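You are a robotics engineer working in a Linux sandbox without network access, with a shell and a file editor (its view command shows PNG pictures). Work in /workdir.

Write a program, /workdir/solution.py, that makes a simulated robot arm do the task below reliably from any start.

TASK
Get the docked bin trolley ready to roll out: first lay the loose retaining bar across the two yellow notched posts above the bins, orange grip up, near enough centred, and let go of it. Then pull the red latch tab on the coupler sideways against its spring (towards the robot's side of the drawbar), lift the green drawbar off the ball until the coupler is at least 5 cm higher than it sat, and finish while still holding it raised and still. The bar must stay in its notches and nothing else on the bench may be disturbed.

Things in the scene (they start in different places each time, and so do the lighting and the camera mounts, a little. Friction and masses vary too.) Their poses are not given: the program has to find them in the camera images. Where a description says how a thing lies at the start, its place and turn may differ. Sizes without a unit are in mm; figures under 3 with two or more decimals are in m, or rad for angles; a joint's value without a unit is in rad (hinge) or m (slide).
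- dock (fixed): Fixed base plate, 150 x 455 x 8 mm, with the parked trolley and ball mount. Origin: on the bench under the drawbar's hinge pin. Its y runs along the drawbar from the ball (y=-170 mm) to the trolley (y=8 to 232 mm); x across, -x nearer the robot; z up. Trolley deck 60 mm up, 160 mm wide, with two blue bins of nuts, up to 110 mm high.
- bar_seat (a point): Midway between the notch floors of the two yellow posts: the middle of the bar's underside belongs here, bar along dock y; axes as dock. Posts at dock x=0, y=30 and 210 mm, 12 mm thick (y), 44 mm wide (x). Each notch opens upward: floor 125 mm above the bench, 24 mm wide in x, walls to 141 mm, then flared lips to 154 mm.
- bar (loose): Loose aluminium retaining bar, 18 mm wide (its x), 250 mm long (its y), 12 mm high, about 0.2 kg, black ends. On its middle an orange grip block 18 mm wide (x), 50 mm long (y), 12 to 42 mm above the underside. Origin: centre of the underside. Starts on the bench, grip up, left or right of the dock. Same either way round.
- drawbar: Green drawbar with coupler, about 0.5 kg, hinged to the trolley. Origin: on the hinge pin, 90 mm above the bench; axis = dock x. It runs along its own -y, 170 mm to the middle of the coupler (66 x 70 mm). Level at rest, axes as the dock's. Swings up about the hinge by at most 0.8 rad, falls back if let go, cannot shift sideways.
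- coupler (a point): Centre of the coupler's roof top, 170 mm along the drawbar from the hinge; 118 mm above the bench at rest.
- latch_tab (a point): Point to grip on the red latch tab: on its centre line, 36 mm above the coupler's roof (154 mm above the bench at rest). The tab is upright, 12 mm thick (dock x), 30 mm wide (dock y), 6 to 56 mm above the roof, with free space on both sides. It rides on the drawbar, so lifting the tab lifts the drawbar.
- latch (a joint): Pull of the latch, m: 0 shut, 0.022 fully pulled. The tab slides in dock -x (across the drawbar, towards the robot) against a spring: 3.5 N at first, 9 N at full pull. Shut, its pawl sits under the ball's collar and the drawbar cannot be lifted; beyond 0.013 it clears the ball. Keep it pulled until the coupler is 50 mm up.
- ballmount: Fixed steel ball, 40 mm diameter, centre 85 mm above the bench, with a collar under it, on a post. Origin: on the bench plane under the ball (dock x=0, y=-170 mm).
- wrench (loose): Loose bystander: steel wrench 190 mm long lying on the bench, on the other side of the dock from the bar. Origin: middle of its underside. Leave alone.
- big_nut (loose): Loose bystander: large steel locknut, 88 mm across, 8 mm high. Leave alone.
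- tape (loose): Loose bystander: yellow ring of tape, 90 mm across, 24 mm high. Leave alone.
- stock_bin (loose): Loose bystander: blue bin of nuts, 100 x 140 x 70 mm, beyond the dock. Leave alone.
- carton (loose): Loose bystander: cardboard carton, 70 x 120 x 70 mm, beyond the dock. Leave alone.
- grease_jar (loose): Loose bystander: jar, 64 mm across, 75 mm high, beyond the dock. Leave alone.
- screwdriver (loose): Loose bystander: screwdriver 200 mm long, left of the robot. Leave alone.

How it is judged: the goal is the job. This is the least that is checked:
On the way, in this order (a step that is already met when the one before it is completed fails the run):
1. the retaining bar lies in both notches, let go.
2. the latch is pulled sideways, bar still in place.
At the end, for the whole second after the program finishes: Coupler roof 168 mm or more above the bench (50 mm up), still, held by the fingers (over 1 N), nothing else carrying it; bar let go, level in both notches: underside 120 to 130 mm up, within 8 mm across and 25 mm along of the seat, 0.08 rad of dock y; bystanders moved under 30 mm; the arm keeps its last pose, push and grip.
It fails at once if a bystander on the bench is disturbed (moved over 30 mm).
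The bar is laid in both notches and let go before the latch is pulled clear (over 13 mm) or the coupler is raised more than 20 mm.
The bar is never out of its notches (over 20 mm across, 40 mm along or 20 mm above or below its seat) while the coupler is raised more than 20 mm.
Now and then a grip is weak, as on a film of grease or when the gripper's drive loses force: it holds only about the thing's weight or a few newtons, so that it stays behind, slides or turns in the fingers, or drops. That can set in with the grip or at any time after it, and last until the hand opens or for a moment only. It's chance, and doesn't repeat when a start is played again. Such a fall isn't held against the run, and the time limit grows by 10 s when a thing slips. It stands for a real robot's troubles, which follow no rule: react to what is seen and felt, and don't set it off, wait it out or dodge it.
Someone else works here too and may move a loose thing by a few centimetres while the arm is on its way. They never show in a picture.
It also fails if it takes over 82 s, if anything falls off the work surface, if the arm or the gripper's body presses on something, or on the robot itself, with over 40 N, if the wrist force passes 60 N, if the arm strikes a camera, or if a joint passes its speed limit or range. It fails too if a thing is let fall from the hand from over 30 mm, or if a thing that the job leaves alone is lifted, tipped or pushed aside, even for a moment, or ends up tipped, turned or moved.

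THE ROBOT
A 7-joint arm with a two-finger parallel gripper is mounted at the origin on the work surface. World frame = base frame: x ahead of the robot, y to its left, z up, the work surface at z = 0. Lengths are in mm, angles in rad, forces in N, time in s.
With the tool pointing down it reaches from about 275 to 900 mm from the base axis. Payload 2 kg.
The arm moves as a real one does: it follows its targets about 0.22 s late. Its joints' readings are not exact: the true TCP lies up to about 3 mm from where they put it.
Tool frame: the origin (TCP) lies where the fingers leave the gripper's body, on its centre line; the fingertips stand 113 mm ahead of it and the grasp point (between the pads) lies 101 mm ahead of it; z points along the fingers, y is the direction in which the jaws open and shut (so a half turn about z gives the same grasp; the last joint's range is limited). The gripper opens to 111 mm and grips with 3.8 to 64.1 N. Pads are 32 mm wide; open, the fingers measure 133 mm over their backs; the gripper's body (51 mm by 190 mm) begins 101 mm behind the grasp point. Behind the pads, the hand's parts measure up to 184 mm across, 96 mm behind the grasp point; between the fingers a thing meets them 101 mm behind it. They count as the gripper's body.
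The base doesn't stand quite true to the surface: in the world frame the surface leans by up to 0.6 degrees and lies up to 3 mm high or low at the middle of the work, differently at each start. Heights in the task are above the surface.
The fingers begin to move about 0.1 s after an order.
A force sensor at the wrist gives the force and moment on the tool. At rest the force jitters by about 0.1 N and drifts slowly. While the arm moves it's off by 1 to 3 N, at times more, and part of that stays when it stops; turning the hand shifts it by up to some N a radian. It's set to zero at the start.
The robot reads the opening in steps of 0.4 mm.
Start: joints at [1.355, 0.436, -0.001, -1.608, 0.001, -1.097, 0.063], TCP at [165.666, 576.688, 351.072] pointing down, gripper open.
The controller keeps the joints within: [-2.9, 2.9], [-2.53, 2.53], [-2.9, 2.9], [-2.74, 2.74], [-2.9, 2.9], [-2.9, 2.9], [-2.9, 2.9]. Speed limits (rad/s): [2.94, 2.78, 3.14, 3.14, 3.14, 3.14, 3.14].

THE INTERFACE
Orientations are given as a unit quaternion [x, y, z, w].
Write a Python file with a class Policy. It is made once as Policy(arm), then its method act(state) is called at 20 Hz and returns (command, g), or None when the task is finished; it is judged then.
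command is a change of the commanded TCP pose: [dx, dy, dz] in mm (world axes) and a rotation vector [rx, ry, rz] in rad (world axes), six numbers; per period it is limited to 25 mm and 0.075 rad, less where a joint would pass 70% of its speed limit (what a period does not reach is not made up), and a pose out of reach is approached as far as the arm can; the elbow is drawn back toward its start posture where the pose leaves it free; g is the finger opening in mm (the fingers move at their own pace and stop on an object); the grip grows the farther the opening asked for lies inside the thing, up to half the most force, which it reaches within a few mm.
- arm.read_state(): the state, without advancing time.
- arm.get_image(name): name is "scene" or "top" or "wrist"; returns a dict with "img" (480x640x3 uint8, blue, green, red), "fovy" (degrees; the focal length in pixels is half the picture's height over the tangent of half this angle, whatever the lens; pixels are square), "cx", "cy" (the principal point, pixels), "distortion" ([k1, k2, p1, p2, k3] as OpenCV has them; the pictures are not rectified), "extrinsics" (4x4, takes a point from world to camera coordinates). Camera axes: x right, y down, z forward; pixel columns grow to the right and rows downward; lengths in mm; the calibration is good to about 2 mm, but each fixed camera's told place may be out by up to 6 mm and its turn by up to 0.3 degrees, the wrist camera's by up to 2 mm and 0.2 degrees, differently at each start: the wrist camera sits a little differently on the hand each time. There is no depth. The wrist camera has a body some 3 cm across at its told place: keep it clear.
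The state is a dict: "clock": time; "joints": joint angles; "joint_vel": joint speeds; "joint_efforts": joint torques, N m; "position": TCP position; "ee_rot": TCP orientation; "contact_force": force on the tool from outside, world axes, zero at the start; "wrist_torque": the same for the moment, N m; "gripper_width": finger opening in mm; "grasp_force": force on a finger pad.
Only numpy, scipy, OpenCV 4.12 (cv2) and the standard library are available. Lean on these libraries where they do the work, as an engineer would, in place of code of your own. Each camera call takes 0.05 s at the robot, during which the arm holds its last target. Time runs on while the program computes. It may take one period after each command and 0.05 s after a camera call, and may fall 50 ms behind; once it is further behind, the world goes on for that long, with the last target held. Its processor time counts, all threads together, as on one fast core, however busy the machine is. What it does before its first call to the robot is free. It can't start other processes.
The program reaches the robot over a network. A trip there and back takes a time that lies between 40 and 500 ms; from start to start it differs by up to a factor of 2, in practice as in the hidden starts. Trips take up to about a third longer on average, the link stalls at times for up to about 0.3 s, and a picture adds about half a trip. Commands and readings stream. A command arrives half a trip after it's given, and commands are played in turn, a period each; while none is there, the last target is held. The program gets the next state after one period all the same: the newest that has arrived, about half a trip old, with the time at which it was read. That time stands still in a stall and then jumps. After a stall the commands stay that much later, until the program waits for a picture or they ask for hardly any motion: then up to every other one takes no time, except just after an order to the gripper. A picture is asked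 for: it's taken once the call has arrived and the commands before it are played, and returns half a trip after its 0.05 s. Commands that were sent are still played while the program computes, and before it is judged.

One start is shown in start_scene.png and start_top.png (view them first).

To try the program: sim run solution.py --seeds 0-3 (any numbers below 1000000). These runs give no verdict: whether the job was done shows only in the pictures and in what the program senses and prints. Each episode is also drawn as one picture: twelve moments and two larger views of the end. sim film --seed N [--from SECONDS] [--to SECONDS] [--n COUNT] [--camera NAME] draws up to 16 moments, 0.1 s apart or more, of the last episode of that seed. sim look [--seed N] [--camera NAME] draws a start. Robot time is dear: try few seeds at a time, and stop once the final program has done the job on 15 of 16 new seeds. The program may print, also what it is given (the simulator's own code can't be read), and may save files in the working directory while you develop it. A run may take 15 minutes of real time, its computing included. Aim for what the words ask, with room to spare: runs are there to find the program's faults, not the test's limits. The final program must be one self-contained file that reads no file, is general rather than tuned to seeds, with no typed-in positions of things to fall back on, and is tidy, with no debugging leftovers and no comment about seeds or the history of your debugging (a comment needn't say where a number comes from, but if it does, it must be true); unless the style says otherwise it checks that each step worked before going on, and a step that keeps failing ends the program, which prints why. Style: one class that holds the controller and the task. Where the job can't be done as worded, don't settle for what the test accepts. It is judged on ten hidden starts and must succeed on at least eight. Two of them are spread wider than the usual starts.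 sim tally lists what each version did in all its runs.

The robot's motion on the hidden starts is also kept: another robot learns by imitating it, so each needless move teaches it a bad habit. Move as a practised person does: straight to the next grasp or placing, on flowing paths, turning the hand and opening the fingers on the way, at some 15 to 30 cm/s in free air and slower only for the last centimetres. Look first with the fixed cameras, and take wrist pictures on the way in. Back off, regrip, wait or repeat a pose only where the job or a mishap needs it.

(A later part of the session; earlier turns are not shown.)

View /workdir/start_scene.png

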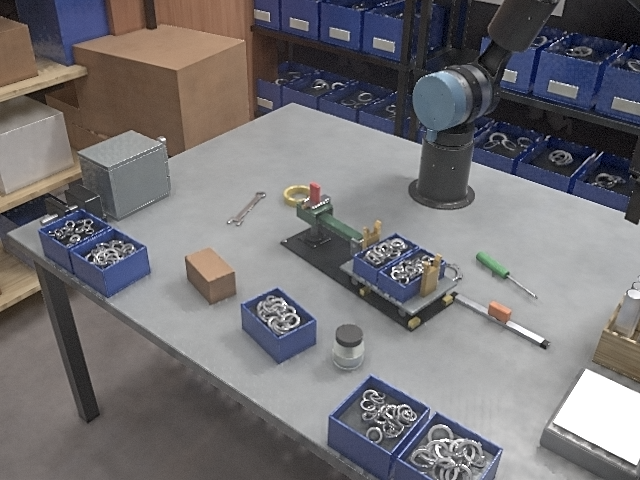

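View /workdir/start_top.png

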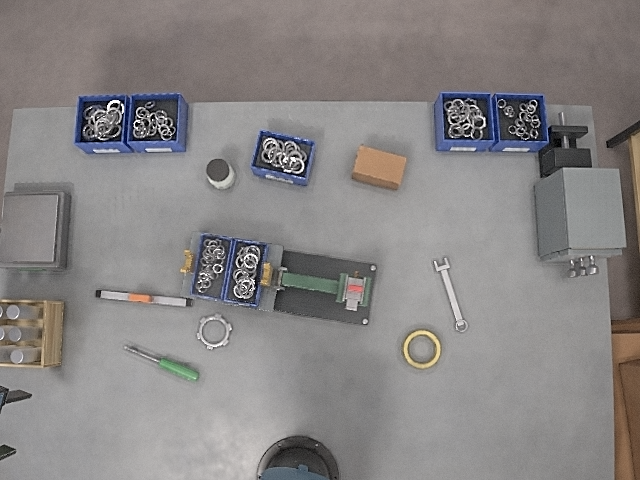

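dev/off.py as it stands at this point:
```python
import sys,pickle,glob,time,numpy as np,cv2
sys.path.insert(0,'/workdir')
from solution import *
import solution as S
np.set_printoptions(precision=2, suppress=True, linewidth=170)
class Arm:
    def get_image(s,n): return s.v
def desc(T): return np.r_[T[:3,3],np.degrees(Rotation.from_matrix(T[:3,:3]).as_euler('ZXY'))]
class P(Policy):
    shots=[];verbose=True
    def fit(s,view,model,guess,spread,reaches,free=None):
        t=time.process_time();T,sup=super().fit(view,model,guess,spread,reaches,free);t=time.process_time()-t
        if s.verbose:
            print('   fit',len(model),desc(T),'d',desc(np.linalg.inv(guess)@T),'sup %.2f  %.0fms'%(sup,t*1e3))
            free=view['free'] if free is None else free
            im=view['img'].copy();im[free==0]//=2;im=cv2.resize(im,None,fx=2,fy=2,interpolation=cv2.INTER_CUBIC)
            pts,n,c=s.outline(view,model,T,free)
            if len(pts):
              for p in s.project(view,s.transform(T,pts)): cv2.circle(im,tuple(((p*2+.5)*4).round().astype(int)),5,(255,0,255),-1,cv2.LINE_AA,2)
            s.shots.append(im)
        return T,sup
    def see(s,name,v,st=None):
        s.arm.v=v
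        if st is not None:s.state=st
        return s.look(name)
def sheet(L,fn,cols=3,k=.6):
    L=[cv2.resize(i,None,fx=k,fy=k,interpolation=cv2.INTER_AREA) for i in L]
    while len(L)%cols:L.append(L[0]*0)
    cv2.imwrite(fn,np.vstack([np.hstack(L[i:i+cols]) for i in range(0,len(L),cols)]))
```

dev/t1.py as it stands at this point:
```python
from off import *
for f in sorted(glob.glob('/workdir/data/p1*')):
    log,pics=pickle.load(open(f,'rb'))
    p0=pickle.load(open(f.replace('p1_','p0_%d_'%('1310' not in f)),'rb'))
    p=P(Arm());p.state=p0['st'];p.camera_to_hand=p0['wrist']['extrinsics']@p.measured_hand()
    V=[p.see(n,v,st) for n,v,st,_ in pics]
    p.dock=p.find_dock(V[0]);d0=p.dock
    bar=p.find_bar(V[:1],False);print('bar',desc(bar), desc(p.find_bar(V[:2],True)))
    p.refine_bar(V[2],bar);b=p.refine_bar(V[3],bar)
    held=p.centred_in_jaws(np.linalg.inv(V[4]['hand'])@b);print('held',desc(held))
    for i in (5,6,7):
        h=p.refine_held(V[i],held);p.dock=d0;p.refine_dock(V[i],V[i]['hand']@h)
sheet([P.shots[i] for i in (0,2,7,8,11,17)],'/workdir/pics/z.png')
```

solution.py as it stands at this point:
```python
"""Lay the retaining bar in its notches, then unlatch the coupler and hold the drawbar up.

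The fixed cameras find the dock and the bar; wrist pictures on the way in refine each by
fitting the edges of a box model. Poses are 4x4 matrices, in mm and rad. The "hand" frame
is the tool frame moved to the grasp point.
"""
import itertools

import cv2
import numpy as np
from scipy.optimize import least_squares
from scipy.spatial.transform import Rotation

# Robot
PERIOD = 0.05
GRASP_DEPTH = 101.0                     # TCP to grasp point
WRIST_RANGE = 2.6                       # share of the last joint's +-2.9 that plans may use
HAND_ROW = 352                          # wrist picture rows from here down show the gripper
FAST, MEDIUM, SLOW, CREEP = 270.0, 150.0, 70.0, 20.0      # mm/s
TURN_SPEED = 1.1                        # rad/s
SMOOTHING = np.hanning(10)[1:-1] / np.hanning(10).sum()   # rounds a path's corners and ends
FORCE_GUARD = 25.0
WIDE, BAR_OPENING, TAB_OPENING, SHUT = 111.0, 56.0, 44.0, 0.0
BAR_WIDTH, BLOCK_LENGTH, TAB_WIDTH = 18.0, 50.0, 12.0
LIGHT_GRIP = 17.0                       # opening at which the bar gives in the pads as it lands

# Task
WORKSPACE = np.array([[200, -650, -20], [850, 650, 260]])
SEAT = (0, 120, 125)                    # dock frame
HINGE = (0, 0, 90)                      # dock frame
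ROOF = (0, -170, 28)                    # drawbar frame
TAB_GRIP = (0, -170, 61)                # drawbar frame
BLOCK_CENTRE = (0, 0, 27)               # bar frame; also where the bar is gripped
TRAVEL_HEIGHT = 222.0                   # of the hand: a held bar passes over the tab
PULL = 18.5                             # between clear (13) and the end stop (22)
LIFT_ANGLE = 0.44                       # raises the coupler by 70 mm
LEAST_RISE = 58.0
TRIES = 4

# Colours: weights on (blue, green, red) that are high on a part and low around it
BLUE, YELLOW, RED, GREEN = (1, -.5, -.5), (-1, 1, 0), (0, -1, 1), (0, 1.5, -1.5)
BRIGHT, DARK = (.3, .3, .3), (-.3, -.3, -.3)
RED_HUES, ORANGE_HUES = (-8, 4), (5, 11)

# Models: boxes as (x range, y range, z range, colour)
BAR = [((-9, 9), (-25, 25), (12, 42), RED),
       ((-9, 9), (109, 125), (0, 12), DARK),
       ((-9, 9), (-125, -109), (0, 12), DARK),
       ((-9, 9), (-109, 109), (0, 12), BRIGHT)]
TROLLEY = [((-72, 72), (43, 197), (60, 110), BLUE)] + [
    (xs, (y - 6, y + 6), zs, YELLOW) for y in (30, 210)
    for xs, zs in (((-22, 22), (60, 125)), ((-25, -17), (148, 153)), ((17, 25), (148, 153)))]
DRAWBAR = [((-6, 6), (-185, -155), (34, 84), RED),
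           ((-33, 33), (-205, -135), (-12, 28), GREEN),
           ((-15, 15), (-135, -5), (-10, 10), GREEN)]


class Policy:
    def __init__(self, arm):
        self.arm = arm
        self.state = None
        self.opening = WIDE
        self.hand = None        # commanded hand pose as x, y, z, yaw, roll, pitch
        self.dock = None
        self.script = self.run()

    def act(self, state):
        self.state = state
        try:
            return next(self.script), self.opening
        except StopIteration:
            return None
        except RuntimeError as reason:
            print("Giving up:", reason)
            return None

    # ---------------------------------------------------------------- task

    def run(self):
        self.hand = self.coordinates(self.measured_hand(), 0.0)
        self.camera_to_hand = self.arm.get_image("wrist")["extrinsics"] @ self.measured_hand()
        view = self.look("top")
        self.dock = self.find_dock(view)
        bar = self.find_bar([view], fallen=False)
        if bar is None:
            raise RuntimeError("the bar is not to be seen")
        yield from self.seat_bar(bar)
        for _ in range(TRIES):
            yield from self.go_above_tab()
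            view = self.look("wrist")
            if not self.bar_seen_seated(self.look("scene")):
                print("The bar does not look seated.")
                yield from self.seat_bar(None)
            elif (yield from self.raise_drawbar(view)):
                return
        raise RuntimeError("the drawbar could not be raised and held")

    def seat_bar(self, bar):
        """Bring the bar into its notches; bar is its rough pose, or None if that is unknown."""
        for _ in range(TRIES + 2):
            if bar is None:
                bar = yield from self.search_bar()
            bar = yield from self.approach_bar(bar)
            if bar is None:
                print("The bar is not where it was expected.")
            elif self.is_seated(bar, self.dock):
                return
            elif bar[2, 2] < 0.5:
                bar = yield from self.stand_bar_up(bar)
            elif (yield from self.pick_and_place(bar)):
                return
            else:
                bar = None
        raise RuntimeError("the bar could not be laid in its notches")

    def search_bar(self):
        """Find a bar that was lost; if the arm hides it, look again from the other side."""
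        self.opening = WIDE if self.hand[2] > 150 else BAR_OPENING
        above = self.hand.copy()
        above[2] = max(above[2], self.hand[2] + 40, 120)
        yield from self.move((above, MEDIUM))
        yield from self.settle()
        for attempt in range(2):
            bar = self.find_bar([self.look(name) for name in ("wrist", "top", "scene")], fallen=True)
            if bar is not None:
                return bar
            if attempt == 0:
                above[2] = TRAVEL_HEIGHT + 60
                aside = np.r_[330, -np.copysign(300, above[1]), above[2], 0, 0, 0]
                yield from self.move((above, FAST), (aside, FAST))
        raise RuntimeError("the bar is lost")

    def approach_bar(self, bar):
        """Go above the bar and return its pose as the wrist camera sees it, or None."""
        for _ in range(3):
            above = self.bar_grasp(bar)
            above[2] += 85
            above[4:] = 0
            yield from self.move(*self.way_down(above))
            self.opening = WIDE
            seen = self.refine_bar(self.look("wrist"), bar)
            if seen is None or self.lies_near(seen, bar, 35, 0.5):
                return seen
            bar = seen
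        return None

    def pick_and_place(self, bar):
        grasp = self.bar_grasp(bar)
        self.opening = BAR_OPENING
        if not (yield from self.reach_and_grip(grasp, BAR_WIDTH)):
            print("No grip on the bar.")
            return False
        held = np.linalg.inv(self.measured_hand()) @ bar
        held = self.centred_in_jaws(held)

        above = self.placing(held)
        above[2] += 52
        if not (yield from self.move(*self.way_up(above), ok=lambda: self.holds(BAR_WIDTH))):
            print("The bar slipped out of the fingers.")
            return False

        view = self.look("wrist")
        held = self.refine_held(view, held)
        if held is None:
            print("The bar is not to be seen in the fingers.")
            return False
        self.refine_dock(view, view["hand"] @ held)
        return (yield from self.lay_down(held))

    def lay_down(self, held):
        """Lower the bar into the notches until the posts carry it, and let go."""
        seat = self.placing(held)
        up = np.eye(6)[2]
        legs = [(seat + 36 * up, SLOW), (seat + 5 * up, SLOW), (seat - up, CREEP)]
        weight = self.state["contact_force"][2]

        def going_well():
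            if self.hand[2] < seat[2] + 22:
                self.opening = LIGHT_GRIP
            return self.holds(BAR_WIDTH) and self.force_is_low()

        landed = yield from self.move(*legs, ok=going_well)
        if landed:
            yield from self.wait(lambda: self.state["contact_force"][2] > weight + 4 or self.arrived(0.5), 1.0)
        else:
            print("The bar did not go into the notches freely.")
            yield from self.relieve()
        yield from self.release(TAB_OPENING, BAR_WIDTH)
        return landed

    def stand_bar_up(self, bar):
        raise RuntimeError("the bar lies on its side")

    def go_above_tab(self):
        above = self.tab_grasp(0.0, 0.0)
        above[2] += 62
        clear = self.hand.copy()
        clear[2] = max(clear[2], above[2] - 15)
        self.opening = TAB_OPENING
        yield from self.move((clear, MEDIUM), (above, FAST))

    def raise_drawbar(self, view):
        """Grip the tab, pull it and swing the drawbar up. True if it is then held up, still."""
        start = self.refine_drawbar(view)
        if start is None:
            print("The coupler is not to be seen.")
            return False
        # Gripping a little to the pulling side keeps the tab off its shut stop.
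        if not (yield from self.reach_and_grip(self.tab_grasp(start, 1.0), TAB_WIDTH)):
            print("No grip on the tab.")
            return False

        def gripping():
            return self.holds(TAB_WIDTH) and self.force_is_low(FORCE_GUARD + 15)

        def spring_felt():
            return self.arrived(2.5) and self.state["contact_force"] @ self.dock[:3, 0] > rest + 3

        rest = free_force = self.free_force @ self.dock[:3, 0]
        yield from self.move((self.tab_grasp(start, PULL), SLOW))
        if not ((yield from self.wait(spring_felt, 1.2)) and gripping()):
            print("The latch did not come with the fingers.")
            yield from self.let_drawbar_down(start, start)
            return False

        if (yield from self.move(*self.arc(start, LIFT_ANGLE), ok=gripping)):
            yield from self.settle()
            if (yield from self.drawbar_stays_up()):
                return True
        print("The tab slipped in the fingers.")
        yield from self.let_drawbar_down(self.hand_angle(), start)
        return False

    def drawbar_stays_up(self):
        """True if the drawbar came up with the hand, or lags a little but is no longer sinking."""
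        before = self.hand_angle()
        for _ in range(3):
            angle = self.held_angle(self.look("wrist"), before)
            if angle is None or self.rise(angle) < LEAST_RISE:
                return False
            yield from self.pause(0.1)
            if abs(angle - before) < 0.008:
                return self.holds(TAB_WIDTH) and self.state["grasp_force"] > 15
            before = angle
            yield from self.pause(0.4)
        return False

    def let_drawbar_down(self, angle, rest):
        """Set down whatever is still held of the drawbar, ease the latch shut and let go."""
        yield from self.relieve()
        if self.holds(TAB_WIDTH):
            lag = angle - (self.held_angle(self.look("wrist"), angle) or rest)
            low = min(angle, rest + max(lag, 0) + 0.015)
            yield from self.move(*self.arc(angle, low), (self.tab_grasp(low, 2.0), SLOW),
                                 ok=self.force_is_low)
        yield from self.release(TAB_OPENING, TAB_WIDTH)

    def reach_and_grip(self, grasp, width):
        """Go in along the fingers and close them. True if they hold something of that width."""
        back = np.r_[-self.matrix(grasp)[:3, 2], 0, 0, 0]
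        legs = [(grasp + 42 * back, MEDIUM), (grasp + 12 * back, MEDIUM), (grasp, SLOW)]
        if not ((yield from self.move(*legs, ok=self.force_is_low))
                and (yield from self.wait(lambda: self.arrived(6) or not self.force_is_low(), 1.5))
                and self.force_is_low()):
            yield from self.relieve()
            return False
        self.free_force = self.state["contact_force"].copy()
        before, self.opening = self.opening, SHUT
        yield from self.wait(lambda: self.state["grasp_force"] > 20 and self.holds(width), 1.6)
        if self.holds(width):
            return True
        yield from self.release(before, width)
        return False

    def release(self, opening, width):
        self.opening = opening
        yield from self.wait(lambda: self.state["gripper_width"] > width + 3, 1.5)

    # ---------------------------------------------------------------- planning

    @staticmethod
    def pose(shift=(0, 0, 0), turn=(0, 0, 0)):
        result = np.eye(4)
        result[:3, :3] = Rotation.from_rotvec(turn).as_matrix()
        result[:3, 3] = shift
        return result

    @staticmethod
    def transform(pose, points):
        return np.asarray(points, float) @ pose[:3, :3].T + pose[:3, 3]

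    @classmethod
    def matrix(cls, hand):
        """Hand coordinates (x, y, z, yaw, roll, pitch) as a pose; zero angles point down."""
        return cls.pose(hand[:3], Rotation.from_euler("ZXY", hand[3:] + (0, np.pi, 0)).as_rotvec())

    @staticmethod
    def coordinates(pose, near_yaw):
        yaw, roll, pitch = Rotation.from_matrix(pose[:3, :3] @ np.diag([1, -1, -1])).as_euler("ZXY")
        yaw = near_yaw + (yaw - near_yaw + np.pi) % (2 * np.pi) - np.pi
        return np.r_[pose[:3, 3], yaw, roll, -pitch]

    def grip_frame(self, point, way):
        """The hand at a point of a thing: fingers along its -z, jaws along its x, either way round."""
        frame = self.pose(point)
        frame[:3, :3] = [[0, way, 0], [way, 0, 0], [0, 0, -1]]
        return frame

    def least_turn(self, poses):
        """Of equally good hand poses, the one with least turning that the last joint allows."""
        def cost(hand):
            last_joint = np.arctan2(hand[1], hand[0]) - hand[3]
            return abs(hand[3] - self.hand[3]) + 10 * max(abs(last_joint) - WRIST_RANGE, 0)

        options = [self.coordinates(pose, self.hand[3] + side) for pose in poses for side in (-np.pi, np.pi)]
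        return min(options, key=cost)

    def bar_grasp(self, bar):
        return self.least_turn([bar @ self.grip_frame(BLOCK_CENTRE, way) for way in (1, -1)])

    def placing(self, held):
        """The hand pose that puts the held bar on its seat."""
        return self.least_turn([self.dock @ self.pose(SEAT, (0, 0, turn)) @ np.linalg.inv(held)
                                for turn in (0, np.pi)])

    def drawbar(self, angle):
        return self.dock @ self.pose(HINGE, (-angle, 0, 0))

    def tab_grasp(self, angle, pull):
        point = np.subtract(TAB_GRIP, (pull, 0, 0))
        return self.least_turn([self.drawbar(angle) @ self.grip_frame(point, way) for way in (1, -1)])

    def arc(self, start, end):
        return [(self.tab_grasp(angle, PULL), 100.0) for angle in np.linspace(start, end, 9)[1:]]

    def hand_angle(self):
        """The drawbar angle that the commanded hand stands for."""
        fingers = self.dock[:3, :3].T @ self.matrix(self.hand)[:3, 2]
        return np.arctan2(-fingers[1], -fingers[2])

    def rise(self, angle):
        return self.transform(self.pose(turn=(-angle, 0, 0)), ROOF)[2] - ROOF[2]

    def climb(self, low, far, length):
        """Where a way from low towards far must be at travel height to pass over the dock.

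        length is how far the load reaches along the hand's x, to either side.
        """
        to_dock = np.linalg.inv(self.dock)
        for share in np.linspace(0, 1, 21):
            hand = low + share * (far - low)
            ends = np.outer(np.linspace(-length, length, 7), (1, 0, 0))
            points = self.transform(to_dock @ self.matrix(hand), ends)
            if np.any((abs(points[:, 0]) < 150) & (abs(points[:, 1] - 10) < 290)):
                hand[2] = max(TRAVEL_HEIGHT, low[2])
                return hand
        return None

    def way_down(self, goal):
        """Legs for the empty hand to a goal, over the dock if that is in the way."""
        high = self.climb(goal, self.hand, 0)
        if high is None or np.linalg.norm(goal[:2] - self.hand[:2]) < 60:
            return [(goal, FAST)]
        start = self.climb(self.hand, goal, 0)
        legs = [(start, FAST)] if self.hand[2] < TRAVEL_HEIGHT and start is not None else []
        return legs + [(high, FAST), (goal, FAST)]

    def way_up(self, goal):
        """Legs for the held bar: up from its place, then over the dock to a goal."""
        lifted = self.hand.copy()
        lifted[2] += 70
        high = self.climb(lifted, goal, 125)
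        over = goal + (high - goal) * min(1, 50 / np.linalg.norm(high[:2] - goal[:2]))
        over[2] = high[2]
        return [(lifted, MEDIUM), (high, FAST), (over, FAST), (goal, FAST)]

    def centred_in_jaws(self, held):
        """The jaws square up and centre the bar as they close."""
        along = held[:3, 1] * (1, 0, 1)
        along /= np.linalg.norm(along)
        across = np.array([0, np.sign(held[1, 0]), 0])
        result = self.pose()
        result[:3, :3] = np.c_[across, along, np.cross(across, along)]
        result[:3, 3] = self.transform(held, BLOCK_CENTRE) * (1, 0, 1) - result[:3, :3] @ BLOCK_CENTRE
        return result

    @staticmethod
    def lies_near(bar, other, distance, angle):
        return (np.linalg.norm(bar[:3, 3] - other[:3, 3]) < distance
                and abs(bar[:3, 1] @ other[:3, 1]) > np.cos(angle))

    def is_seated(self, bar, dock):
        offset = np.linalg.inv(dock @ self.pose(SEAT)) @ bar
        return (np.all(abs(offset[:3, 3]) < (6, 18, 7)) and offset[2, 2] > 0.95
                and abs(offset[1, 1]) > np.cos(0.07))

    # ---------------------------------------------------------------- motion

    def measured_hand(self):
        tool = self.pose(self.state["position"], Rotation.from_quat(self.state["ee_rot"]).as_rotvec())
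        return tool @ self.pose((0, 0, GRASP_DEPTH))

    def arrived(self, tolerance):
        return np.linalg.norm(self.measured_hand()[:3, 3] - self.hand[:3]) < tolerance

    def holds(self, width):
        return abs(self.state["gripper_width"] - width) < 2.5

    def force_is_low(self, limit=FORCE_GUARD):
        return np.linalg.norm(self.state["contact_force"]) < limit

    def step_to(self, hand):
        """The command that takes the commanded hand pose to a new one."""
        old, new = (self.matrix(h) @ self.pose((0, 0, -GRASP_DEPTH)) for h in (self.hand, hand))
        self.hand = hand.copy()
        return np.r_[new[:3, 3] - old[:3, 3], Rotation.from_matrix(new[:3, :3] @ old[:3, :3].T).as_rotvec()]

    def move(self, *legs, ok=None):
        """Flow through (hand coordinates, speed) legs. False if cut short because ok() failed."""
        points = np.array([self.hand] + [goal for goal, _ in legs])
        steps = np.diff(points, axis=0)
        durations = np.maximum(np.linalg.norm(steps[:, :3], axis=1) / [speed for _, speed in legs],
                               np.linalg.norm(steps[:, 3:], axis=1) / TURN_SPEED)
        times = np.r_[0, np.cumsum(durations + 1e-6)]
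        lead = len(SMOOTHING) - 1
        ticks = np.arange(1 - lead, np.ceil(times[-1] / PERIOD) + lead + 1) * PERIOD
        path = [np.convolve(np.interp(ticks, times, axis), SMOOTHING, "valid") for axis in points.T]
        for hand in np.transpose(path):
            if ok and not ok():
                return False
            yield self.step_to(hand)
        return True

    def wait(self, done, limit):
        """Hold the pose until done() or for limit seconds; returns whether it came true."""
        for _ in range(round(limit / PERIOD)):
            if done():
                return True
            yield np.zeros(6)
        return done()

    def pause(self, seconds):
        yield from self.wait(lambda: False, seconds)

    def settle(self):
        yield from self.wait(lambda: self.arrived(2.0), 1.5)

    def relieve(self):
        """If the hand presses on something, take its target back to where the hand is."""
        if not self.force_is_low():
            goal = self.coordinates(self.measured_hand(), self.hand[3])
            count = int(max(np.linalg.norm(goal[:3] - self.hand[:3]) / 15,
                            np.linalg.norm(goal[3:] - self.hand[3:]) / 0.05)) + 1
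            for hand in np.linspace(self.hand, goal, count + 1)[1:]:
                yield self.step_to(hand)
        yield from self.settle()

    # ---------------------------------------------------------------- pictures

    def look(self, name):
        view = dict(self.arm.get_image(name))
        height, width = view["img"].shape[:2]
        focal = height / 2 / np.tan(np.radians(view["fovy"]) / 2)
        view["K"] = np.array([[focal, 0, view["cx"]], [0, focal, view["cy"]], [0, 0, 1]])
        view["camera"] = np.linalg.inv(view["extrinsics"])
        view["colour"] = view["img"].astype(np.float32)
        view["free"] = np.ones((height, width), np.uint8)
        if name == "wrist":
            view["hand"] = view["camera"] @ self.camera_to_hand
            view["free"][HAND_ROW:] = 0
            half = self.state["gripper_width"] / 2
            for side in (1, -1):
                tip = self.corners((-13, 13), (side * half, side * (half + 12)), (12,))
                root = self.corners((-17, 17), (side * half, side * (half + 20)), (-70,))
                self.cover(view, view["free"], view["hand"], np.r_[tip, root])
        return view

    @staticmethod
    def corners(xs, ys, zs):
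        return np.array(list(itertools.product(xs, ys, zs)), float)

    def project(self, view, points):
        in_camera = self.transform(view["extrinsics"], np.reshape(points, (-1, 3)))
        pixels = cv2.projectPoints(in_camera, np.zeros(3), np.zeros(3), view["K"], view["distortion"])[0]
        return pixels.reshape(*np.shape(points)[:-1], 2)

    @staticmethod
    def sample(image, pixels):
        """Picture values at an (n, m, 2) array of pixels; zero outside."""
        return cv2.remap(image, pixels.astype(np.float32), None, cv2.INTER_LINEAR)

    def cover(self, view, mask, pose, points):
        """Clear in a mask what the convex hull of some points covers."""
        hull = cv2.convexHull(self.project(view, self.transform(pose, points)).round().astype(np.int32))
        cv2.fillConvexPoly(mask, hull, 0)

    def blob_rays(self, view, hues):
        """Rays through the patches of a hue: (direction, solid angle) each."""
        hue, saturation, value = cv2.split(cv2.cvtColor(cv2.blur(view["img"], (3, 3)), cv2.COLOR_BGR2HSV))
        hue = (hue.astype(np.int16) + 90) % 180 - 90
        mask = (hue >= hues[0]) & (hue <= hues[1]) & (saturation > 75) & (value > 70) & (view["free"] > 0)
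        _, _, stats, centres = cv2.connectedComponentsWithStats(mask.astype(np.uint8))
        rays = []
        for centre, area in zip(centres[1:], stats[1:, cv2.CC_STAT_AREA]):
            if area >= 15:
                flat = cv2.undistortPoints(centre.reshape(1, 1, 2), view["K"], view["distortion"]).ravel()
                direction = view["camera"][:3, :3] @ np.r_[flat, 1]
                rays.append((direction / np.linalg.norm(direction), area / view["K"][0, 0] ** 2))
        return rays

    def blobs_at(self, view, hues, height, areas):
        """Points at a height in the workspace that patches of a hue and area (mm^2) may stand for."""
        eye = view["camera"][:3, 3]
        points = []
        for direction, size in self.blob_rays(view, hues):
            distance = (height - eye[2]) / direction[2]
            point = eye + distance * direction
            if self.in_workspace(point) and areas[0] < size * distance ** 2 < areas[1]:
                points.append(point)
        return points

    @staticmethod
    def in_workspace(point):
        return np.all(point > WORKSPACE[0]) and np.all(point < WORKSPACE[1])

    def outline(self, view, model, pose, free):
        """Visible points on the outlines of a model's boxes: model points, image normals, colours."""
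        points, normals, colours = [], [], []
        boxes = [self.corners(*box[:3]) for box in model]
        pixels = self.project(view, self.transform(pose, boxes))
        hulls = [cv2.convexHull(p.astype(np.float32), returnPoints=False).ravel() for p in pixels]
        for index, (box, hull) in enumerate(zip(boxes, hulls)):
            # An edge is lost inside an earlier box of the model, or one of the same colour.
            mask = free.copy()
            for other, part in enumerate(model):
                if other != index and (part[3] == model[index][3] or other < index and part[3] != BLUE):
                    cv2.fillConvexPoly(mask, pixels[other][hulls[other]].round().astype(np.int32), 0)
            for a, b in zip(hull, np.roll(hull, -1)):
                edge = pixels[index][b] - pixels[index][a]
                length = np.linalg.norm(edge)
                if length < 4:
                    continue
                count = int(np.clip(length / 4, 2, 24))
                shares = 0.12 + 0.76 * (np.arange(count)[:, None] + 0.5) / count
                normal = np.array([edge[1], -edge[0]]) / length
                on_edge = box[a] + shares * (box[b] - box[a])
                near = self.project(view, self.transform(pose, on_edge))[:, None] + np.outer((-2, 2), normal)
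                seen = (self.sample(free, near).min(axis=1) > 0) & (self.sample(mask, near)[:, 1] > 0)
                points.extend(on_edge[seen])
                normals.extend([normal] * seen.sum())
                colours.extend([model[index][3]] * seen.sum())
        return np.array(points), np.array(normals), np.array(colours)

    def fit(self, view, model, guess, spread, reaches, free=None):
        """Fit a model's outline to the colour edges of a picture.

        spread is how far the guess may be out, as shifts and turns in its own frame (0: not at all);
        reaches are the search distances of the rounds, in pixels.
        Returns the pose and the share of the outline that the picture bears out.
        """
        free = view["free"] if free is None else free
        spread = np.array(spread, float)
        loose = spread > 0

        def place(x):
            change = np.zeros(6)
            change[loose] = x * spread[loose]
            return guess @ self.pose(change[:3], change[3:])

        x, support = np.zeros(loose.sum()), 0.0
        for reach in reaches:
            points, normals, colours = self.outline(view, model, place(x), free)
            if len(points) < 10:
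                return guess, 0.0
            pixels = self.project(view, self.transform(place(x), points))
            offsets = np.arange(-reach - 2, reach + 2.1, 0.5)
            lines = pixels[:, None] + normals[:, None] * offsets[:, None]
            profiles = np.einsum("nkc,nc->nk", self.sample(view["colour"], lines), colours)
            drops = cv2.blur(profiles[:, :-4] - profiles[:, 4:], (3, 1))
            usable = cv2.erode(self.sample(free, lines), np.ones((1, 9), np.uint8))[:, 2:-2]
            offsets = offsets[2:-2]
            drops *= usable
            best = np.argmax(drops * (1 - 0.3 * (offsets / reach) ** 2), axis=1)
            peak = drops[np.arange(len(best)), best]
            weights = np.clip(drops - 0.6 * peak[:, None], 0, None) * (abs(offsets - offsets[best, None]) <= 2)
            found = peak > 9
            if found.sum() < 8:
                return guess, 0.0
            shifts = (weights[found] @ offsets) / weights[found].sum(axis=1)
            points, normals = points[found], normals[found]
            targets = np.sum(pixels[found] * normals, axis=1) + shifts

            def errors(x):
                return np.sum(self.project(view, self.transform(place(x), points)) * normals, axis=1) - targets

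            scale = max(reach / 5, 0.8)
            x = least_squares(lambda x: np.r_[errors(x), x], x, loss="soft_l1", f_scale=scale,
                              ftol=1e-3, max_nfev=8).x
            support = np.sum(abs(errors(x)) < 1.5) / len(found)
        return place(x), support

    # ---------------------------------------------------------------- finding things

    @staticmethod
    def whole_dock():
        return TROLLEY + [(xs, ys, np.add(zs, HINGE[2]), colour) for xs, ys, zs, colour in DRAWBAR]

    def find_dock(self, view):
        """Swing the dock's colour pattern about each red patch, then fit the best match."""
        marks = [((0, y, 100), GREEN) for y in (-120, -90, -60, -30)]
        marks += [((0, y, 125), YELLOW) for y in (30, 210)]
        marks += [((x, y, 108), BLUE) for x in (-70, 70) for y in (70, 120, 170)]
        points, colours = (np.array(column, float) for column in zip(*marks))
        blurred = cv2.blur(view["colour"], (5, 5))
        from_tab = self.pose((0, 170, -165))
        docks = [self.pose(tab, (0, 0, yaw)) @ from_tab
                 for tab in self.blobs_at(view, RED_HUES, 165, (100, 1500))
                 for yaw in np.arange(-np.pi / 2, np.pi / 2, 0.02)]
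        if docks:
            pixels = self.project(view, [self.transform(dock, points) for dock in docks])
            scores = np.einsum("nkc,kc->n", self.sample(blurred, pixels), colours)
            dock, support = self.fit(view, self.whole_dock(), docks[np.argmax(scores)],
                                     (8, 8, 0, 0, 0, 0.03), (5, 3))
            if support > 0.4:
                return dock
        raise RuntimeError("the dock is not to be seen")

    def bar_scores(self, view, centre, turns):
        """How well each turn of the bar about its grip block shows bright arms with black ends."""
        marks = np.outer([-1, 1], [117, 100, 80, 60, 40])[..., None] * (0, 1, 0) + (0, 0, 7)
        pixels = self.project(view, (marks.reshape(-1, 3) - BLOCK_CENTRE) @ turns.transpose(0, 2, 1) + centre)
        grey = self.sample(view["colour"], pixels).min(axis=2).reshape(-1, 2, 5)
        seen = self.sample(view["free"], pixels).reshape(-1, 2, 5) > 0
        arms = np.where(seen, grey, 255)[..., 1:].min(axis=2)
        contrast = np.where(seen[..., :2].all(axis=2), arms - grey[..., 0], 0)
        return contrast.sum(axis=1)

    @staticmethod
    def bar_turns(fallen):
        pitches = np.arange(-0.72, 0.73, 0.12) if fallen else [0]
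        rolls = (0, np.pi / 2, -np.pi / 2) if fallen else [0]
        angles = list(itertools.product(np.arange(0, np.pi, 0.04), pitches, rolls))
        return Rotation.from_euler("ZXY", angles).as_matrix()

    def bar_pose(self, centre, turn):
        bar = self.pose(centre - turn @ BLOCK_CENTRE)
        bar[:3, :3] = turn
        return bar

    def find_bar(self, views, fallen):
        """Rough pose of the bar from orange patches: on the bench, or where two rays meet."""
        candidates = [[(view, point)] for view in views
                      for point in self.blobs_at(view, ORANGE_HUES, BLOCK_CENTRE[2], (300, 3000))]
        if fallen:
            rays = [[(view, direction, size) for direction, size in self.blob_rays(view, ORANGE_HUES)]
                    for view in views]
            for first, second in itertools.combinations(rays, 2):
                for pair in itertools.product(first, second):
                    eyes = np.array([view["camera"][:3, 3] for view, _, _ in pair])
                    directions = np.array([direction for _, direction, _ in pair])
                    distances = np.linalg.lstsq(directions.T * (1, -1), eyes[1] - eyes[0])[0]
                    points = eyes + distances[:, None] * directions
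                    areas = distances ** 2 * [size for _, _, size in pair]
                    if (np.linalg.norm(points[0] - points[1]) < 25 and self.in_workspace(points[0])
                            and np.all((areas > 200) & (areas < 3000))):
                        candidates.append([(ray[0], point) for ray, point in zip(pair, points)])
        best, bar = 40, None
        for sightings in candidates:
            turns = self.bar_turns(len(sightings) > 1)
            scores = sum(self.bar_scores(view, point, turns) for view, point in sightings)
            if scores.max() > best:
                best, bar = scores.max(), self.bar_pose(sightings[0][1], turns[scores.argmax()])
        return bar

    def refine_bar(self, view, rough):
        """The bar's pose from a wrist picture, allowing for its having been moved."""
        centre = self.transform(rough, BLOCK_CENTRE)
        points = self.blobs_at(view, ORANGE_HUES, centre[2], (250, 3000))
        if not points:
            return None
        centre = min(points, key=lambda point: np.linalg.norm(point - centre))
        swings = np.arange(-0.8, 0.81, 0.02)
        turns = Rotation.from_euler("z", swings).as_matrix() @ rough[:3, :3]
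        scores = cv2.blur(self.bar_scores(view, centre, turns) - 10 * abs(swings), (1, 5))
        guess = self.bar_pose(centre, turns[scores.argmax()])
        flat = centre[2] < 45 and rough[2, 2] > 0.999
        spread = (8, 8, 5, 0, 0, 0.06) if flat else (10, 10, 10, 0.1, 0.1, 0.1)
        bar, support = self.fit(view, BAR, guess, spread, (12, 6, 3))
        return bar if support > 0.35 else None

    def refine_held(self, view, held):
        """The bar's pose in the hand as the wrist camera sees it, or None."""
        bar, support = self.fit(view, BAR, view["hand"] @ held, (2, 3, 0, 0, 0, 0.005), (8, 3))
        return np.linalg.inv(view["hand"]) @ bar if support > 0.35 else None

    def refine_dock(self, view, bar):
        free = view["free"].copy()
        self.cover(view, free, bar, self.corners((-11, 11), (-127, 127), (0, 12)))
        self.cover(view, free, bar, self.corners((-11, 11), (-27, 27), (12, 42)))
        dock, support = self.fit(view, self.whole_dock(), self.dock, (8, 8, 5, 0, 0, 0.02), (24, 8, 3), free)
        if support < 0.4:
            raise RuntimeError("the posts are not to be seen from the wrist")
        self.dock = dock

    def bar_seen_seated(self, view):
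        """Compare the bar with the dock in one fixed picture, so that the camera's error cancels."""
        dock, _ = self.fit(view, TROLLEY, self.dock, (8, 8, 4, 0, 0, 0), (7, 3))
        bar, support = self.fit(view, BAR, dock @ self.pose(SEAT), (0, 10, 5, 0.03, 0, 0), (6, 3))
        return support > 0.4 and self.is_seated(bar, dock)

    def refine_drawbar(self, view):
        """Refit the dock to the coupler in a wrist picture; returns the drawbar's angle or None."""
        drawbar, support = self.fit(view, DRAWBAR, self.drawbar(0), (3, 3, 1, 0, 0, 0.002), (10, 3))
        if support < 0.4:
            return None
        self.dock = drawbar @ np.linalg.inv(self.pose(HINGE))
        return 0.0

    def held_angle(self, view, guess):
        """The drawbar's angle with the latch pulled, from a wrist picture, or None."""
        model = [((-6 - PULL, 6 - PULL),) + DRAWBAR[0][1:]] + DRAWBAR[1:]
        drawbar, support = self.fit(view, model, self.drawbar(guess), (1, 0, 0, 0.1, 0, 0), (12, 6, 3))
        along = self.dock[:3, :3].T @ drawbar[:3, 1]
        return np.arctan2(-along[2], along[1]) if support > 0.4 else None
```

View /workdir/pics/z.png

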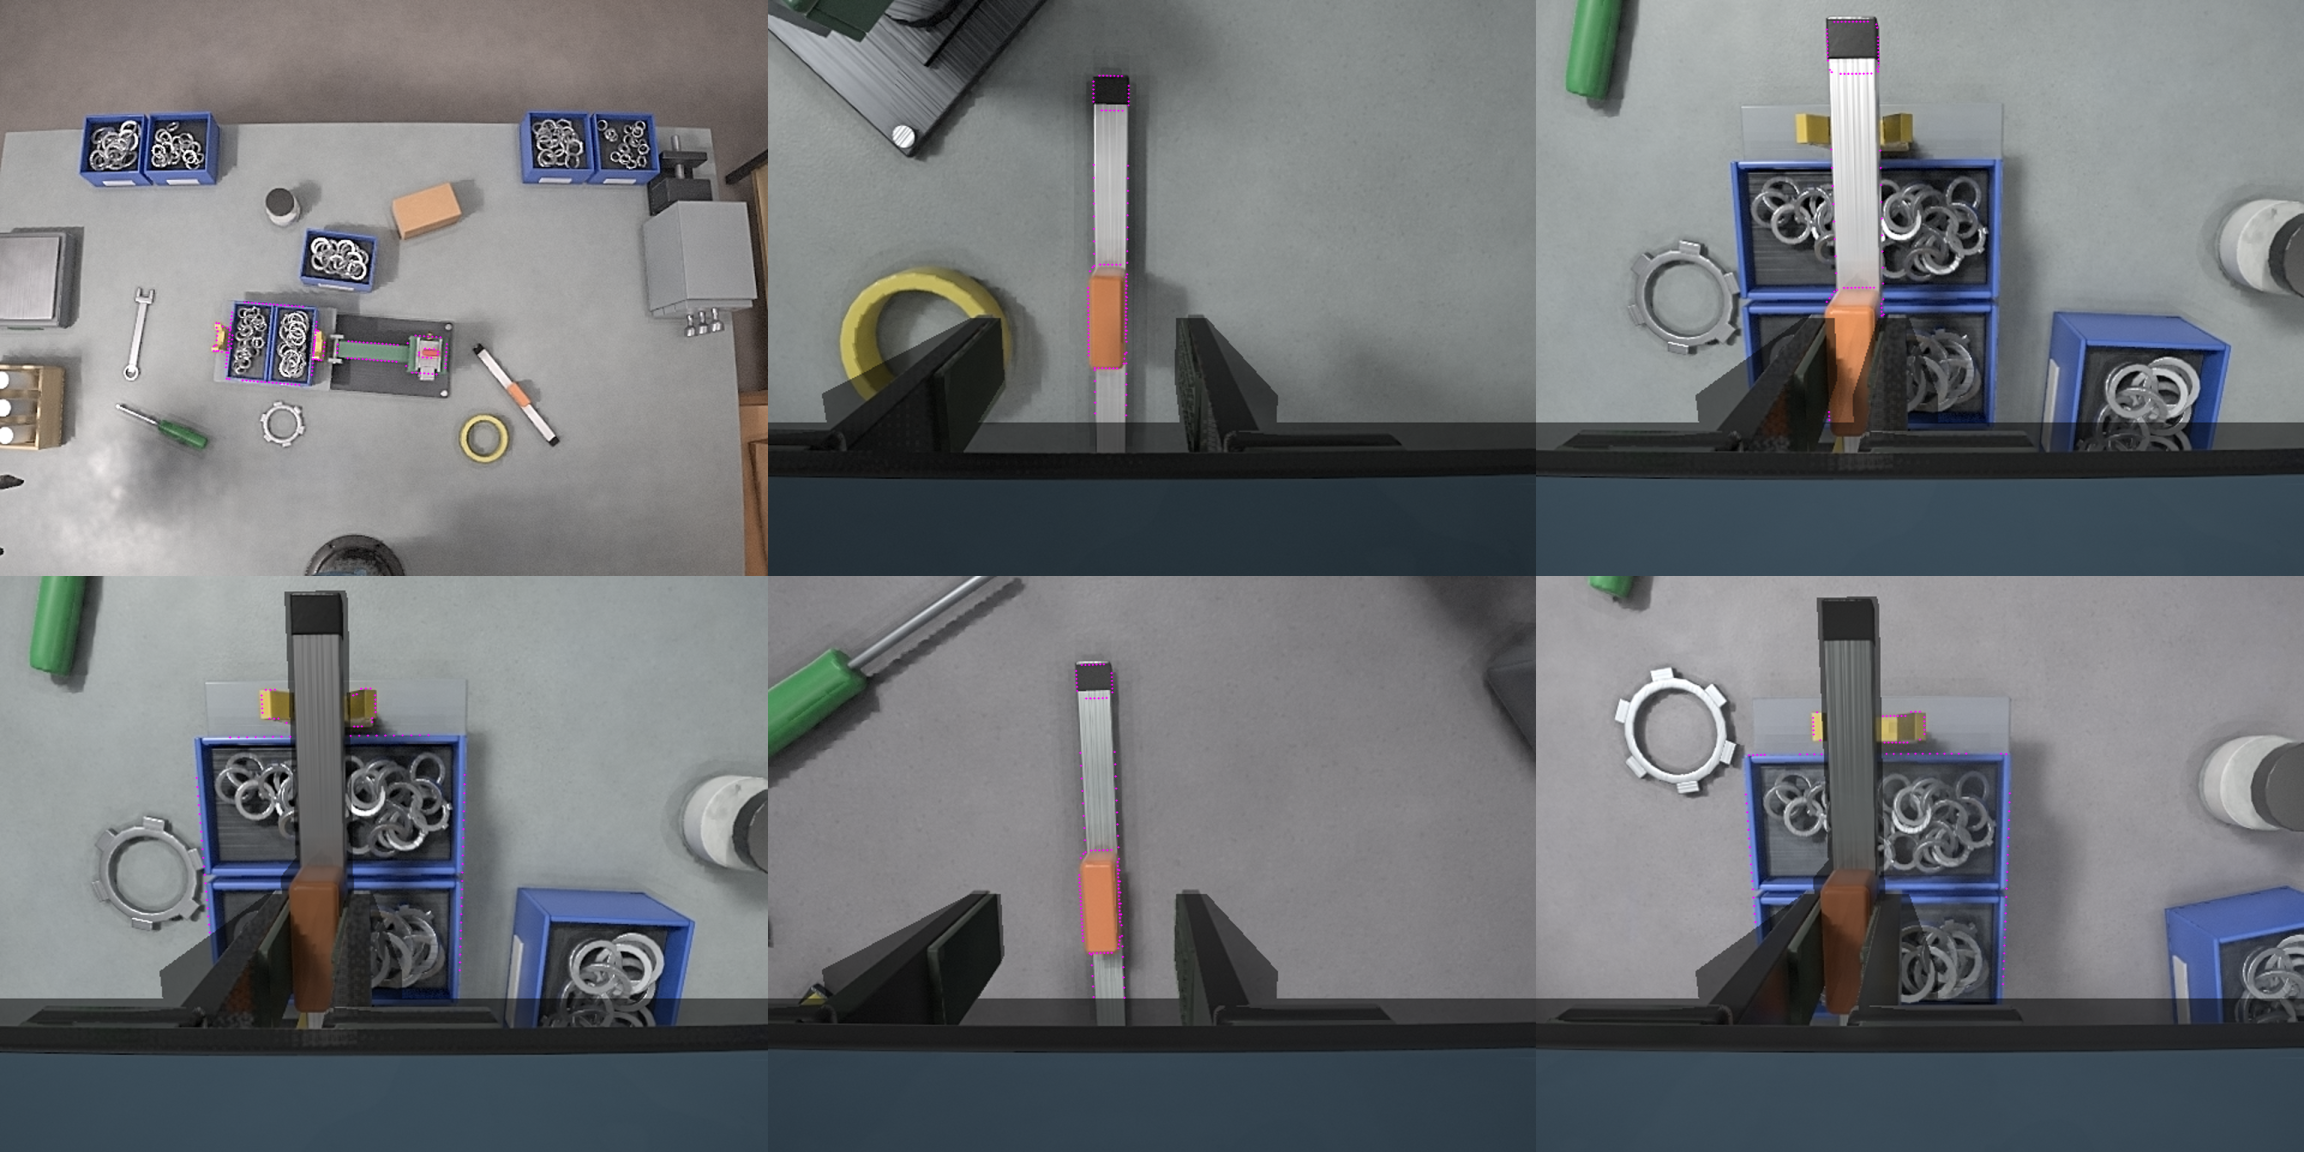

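```bash
cd /workdir; python3 - <<'E'
s=open('/workdir/solution.py').read()
s=s.replace('''       ((-9, 9), (109, 125), (0, 12), DARK),
       ((-9, 9), (-125, -109), (0, 12), DARK),
       ((-9, 9), (-109, 109), (0, 12), BRIGHT)]''','''       ((-9, 9), (-110, 110), (0, 12), BRIGHT),
       ((-9, 9), (110, 125), (0, 12), DARK),
       ((-9, 9), (-125, -110), (0, 12), DARK)]''')
open('/workdir/solution.py','w').write(s)
E
cat > dev/t2.py <<'E'
from off import *
P.verbose=False
out=[]
for f in sorted(glob.glob('/workdir/data/p1*')):
    log,pics=pickle.load(open(f,'rb'))
    p0=pickle.load(open(f.replace('p1_','p0_%d_'%('1310' not in f)),'rb'))
    p=P(Arm());p.state=p0['st'];p.camera_to_hand=p0['wrist']['extrinsics']@p.measured_hand()
    V=[p.see(n,v,st) for n,v,st,_ in pics]
    bar=p.find_bar(V[:1],False);b=p.refine_bar(V[3],bar);print(desc(b))
    # triangulate edges along the centre line from two heights
    tri=[]
    for v in (V[3],V[4]):
        g=v['colour'];col=lambda u:g[:,u-4:u+5].mean(1)
        rows=[]
        c=p.project(v,p.transform(b,[(0,s*117,12) for s in (1,-1)]));c=c[c[:,1].argmin()]
        if v is V[4]:c[0]=262
        pr=col(int(c[0])).mean(1);r0=int(c[1]);d=np.diff(pr)
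        k=r0+np.argmax(d[r0:r0+30]);w=np.clip(d[k-1:k+2],0,None);rows.append(k+.5+(w@[-1,0,1])/w.sum())
        k=r0-28+np.argmin(d[max(r0-28,0):r0]) if r0>=28 else np.argmin(d[:r0]);w=np.clip(-d[k-1:k+2],0,None);rows.append(k+.5+(w@[-1,0,1])/w.sum())
        c2=p.project(v,p.transform(b,[(0,s*25,42) for s in (1,-1)]));c2=c2[c2[:,1].argmax()]
        if v is V[4]:c2[0]=258
        pr=col(int(c2[0]))@np.array(RED);r0=int(c2[1]);d=-np.diff(pr);k=r0-8+np.argmax(d[r0-8:r0+8]);w=np.clip(d[k-2:k+3],0,None);rows.append(k+.5+(w@[-2,-1,0,1,2])/w.sum())
        n=cv2.undistortPoints(np.c_[[c[0],c[0],c2[0]],rows].reshape(-1,1,2),v['K'],v['distortion']).reshape(-1,2)
        T=np.linalg.inv(b)@v['camera'];D=np.c_[n,[1,1,1]]@T[:3,:3].T
        print(rows,[ (T[1,3]+D[i,1]*(z-T[2,3])/D[i,2]).round(2) for i,z in enumerate((12,12,42))])
        tri.append((T[1:3,3],D[:,1:]))
    for i in range(3):
        t=np.linalg.solve(np.c_[tri[0][1][i],-tri[1][1][i]],tri[1][0]-tri[0][0]);print(' tri',tri[0][0]+t[0]*tri[0][1][i])
E
cd dev; python3 t2.py; python3 t1.py | grep -v "fit 10"; ls ../pics | wc -l
```

```text
[ 367.75 -324.55   -3.15  128.42    0.      0.  ]
[np.float64(86.53370132502624), np.float64(63.30365287293244), np.float64(306.6084601864816)] [np.float64(-110.68), np.float64(-124.63), np.float64(25.18)]
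[np.float64(48.63258431215024), np.float64(15.218627464048042), np.float64(362.73333362325036)] [np.float64(-111.52), np.float64(-125.44), np.float64(25.15)]
 tri [-109.41   22.18]
 tri [-123.25   19.94]
 tri [25.24 41.84]
[461.44 358.48  -4.69  50.71   0.     0.  ]
[np.float64(95.06207331186764), np.float64(72.34091956709696), np.float64(313.5786707263581)] [np.float64(111.25), np.float64(125.06), np.float64(-24.99)]
[np.float64(53.165180666903304), np.float64(20.5), np.float64(364.4772150142787)] [np.float64(112.12), np.float64(125.91), np.float64(-25.02)]
 tri [110.14  22.01]
 tri [123.77  20.08]
 tri [-24.9   42.21]
bar [ 371.02 -321.62    0.    126.05    0.      0.  ] [ 371.08 -318.69   13.28  130.63    0.      0.  ]
   fit 4 [ 367.55 -324.55   -3.67  128.38    0.      0.  ] d [ 1.69 -2.16 -3.67  1.18  0.    0.  ] sup 0.89  29ms
   fit 4 [ 367.75 -324.55   -3.15  128.42    0.      0.  ] d [ 1.23 -3.23 -3.15  1.23  0.    0.  ] sup 0.91  28ms
held [  -0.76   -0.     31.75   90.     -0.04 -180.  ]
   fit 4 [469.4  141.79 208.67 174.36  -0.03  -0.  ] d [-0.24 -0.5   0.    0.09  0.    0.  ] sup 0.53  15ms
   fit 4 [472.16 149.69 208.65 175.15   0.01   0.01] d [-0.28 -0.36  0.    0.15  0.    0.  ] sup 0.51  15ms
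   fit 4 [471.96 149.5  173.61 175.26   0.01  -0.02] d [-0.55 -0.36  0.    0.27  0.    0.  ] sup 0.56  10ms
bar [455.58 370.76   0.    55.     0.     0.  ] [455.73 371.5   -2.23  55.     0.     0.  ]
   fit 4 [461.56 358.39  -5.09  50.71   0.     0.  ] d [-0.23  1.04 -5.09 -0.85  0.    0.  ] sup 0.62  16ms
   fit 4 [461.44 358.48  -4.69  50.71   0.     0.  ] d [-0.19  1.17 -4.69 -0.85  0.    0.  ] sup 0.53  17ms
held [ -2.89  -0.    33.86 -90.     0.03 180.  ]
   fit 4 [472.96  97.05 206.39   8.98  -0.02   0.01] d [-1.35  1.05  0.    0.28  0.    0.  ] sup 0.51  11ms
   fit 4 [472.42  90.18 206.47   7.64   0.03  -0.01] d [-1.67  1.07  0.    0.14  0.    0.  ] sup 0.49  15ms
   fit 4 [472.61  90.17 171.11   7.78   0.02   0.04] d [-1.39  1.05  0.    0.28  0.    0.  ] sup 0.50  16ms
131
```

```bash
cd /workdir; sed -i 's/(-110, 110)/(-111, 111)/; s/(110, 125)/(111, 125)/; s/(-125, -110)/(-125, -111)/' solution.py
cat > dev/wrap.txt <<'E'

import pickle, sys
np.set_printoptions(precision=1, suppress=True, linewidth=170)
_Base = Policy
def _desc(T): return np.r_[T[:3,3],np.degrees(Rotation.from_matrix(T[:3,:3]).as_euler('ZXY'))]
class Policy(_Base):
    def __init__(s, arm):
        super().__init__(arm); s.log=[]; s.pics=[]; s.fits=[]
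    def act(s, st):
        c=super().act(st)
        fr=s.script; names=[]
        while fr is not None and getattr(fr,'gi_frame',None): names.append(fr.gi_code.co_name); fr=fr.gi_yieldfrom
        s.log.append((st,s.hand.copy(),s.opening,'/'.join(names[-2:])))
        if c is None:
            import time
            fn='/workdir/data/r_%d_%d.pkl'%(time.time(),s.pics[0][1]['img'].sum()%1000)
            pickle.dump(dict(log=s.log,pics=s.pics,fits=s.fits,dock=s.dock,c2h=s.camera_to_hand),open(fn,'wb'));print('end %.1f'%st['clock'],fn)
        return c
    def look(s,name):
        v=super().look(name); v['i']=len(s.pics)
        s.pics.append((name,{k:v[k] for k in ('img','fovy','cx','cy','distortion','extrinsics')},s.state,len(s.log))); return v
    def fit(s,view,model,guess,spread,reaches,free=None):
        T,sup=super().fit(view,model,guess,spread,reaches,free)
        who=sys._getframe(1).f_code.co_name
        s.fits.append((view['i'],who,model,guess,T,sup))
        print('%5.1f #%d %-16s'%(s.state['clock'],view['i'],who),_desc(T),'d',_desc(np.linalg.inv(guess)@T),'sup %.2f'%sup)
        return T,sup
E
cat > dev/go.sh <<'E'
cd /workdir; cat solution.py dev/wrap.txt $2 > dev/logged.py; sim run dev/logged.py --seeds $1
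E
cat > dev/show.py <<'E'
from off import *
d=pickle.load(open(sys.argv[1],'rb'));t0,t1=float(sys.argv[2]),float(sys.argv[3]);k=int(sys.argv[4]) if len(sys.argv)>4 else 3
D=d['dock'][:3,:3].T;o=d['dock'][:3,3]
for i,(st,h,g,nm) in enumerate(d['log']):
    if t0<=st['clock']<=t1 and i%k==0:
        gp=st['position']+Rotation.from_quat(st['ee_rot']).apply([0,0,101])
        print('%5.2f'%st['clock'],(D@(h[:3]-o)).round(1),(D@(gp-h[:3])).round(1),'F',(D@st['contact_force']).round(1),'g %.0f w %.1f f %.1f'%(g,st['gripper_width'],st['grasp_force']),nm)
p=P(Arm());p.camera_to_hand=d['c2h'];L=[]
for j,(n,v,st,_) in enumerate(d['pics']):
    V=p.see(n,v,st);im=cv2.resize(v['img'],None,fx=2,fy=2,interpolation=cv2.INTER_CUBIC)
    for i,who,model,guess,T,sup in d['fits']:
        if i==j:
            pts=p.outline(V,model,T,V['free'])[0]
            if len(pts):
              for q in p.project(V,p.transform(T,pts)): cv2.circle(im,tuple(((q*2+.5)*4).round().astype(int)),6,(255,0,255),-1,cv2.LINE_AA,2)
    cv2.putText(im,'#%d %.1f'%(j,st['clock']),(10,40),0,1.3,(0,255,255),2);L.append(im)
sheet(L,'/workdir/pics/z.png',3 if len(L)<10 else 4,.55 if len(L)<10 else .4)
E
bash dev/go.sh 0-1
```

```text
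seed 0: stopped at 21.48 s: the force at the wrist passed 60 N (21.48 s)
  peaks (forces smoothed over 0.04 s; joint_speed as a share of its limit): {'wrist_N': 61.74, 'joint_speed': 0.38}
  printed:
      0.0 #0 find_dock        [460.9  34.3   0.   -4.7   0.    0. ] d [-1.2  3.3  0.   0.5  0.   0. ] sup 0.84
      4.6 #1 refine_bar       [ 367.6 -325.    -3.9  128.5    0.     0. ] d [ 0.9 -2.  -3.9  1.3  0.   0. ] sup 0.87
      9.8 #2 refine_held      [467.8 137.4 184.4 173.6  -0.1   0.2] d [-0.1 -1.   0.  -0.   0.  -0. ] sup 0.61
      9.8 #2 refine_dock      [459.1  29.5   0.4  -4.6   0.    0. ] d [-1.3 -4.9  0.4  0.2  0.   0. ] sup 0.86
     14.2 #4 bar_seen_seated  [437.2  25.4  -1.7  -4.6   0.    0. ] d [-21.5  -5.9  -2.1   0.    0.    0. ] sup 0.57
     14.2 #4 bar_seen_seated  [446.6 143.1 124.2  -4.6   0.6  -0. ] d [ 0.  -1.9  0.9 -0.   0.6  0. ] sup 0.72
     14.2 #3 refine_drawbar   [457.6  27.9  90.5  -4.5   0.    0. ] d [-1.4 -1.7  0.2  0.   0.   0. ] sup 0.57
    The latch did not come with the fingers.
seed 1: ran (41.03 s)
  peaks (forces smoothed over 0.04 s; joint_speed as a share of its limit): {'wrist_N': 17.25, 'joint_speed': 0.4}
  printed:
      0.0 #0 find_dock        [488.1 -26.1   0.    7.9   0.    0. ] d [ 2.1  0.8  0.  -0.6  0.   0. ] sup 0.78
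      2.2 #1 refine_bar       [461.8 358.4  -4.9  50.6   0.    0. ] d [-0.3  0.7 -4.9 -0.9  0.   0. ] sup 0.67
      6.6 #2 refine_held      [470.3 111.  182.7  11.    0.   -0. ] d [-1.4  1.5  0.   0.2  0.   0. ] sup 0.59
      6.6 #2 refine_dock      [494.  -37.6  -3.    7.6   0.    0. ] d [  4.2 -12.2  -3.   -0.3   0.    0. ] sup 0.88
     10.9 #4 bar_seen_seated  [486.4 -40.7 -12.8   7.6   0.    0. ] d [-7.9 -2.  -9.8  0.   0.   0. ] sup 0.67
     10.9 #4 bar_seen_seated  [470.5  77.6 112.8   7.6   0.4   0. ] d [ 0.  -0.7  0.6  0.   0.4 -0. ] sup 0.75
     10.9 #3 refine_drawbar   [492.5 -38.5  87.8   7.8   0.    0. ] d [-1.6 -0.7  0.8  0.2  0.   0. ] sup 0.61
    The latch did not come with the fingers.
     16.3 #5 held_angle       [492.7 -38.5  87.8   7.8   0.4   0. ] d [ 0.2  0.   0.   0.   0.4 -0. ] sup 0.77
     18.3 #7 bar_seen_seated  [486.8 -40.7 -12.7   7.8   0.    0. ] d [ -5.9  -1.4 -10.5   0.    0.    0. ] sup 0.66
     18.3 #7 bar_seen_seated  [470.6  77.6 112.8   7.8   0.3   0. ] d [-0.  -0.6  0.5  0.   0.3 -0. ] sup 0.75
     18.3 #6 refine_drawbar   [492.  -42.8  76.7   7.8   0.    0. ] d [ -1.1  -4.2 -11.1  -0.    0.    0. ] sup 0.56
    The latch did not come with the fingers.
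     23.7 #8 held_angle       [493.1 -42.7  76.7   7.8  -3.6   0. ] d [ 1.2 -0.   0.  -0.  -3.6  0. ] sup 0.77
     25.6 #10 bar_seen_seated  [484.7 -41.8 -14.4   7.8   0.    0. ] d [-7.1  2.  -1.1 -0.   0.   0. ] sup 0.65
     25.6 #10 bar_seen_seated  [468.6  76.4 111.4   7.8   0.2  -0. ] d [-0.  -0.7  0.9 -0.   0.2 -0. ] sup 0.76
     25.6 #9 refine_drawbar   [492.1 -42.7  76.8   7.7   0.    0. ] d [ 0.1  0.2  0.1 -0.   0.   0. ] sup 0.55
    The latch did not come with the fingers.
     31.1 #11 held_angle       [493.2 -42.5  76.8   7.7  -3.6  -0. ] d [ 1.1 -0.   0.  -0.  -3.6 -0. ] sup 0.74
     33.0 #13 bar_seen_seated  [484.7 -41.8 -14.4   7.7   0.    0. ] d [-7.2  1.8 -1.2 -0.   0.   0. ] sup 0.65
     33.0 #13 bar_seen_seated  [468.7  76.4 111.3   7.7   0.3   0. ] d [ 0.  -0.7  0.7  0.   0.3 -0. ] sup 0.76
     33.0 #12 refine_drawbar   [492.1 -42.7  76.8   7.7   0.    0. ] d [-0. -0. -0. -0.  0.  0.] sup 0.55
    The latch did not come with the fingers.
     38.4 #14 held_angle       [493.2 -42.5  76.8   7.7  -3.7   0. ] d [ 1.1 -0.   0.   0.  -3.7 -0. ] sup 0.76
    Giving up: the drawbar could not be raised and held
    end 39.6 /workdir/data/r_1799216907_953.pkl
seed 0 drawn, picture: /workdir/pics/film_6_0.png
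seed 1 drawn, picture: /workdir/pics/film_6_1.png
2 run
```

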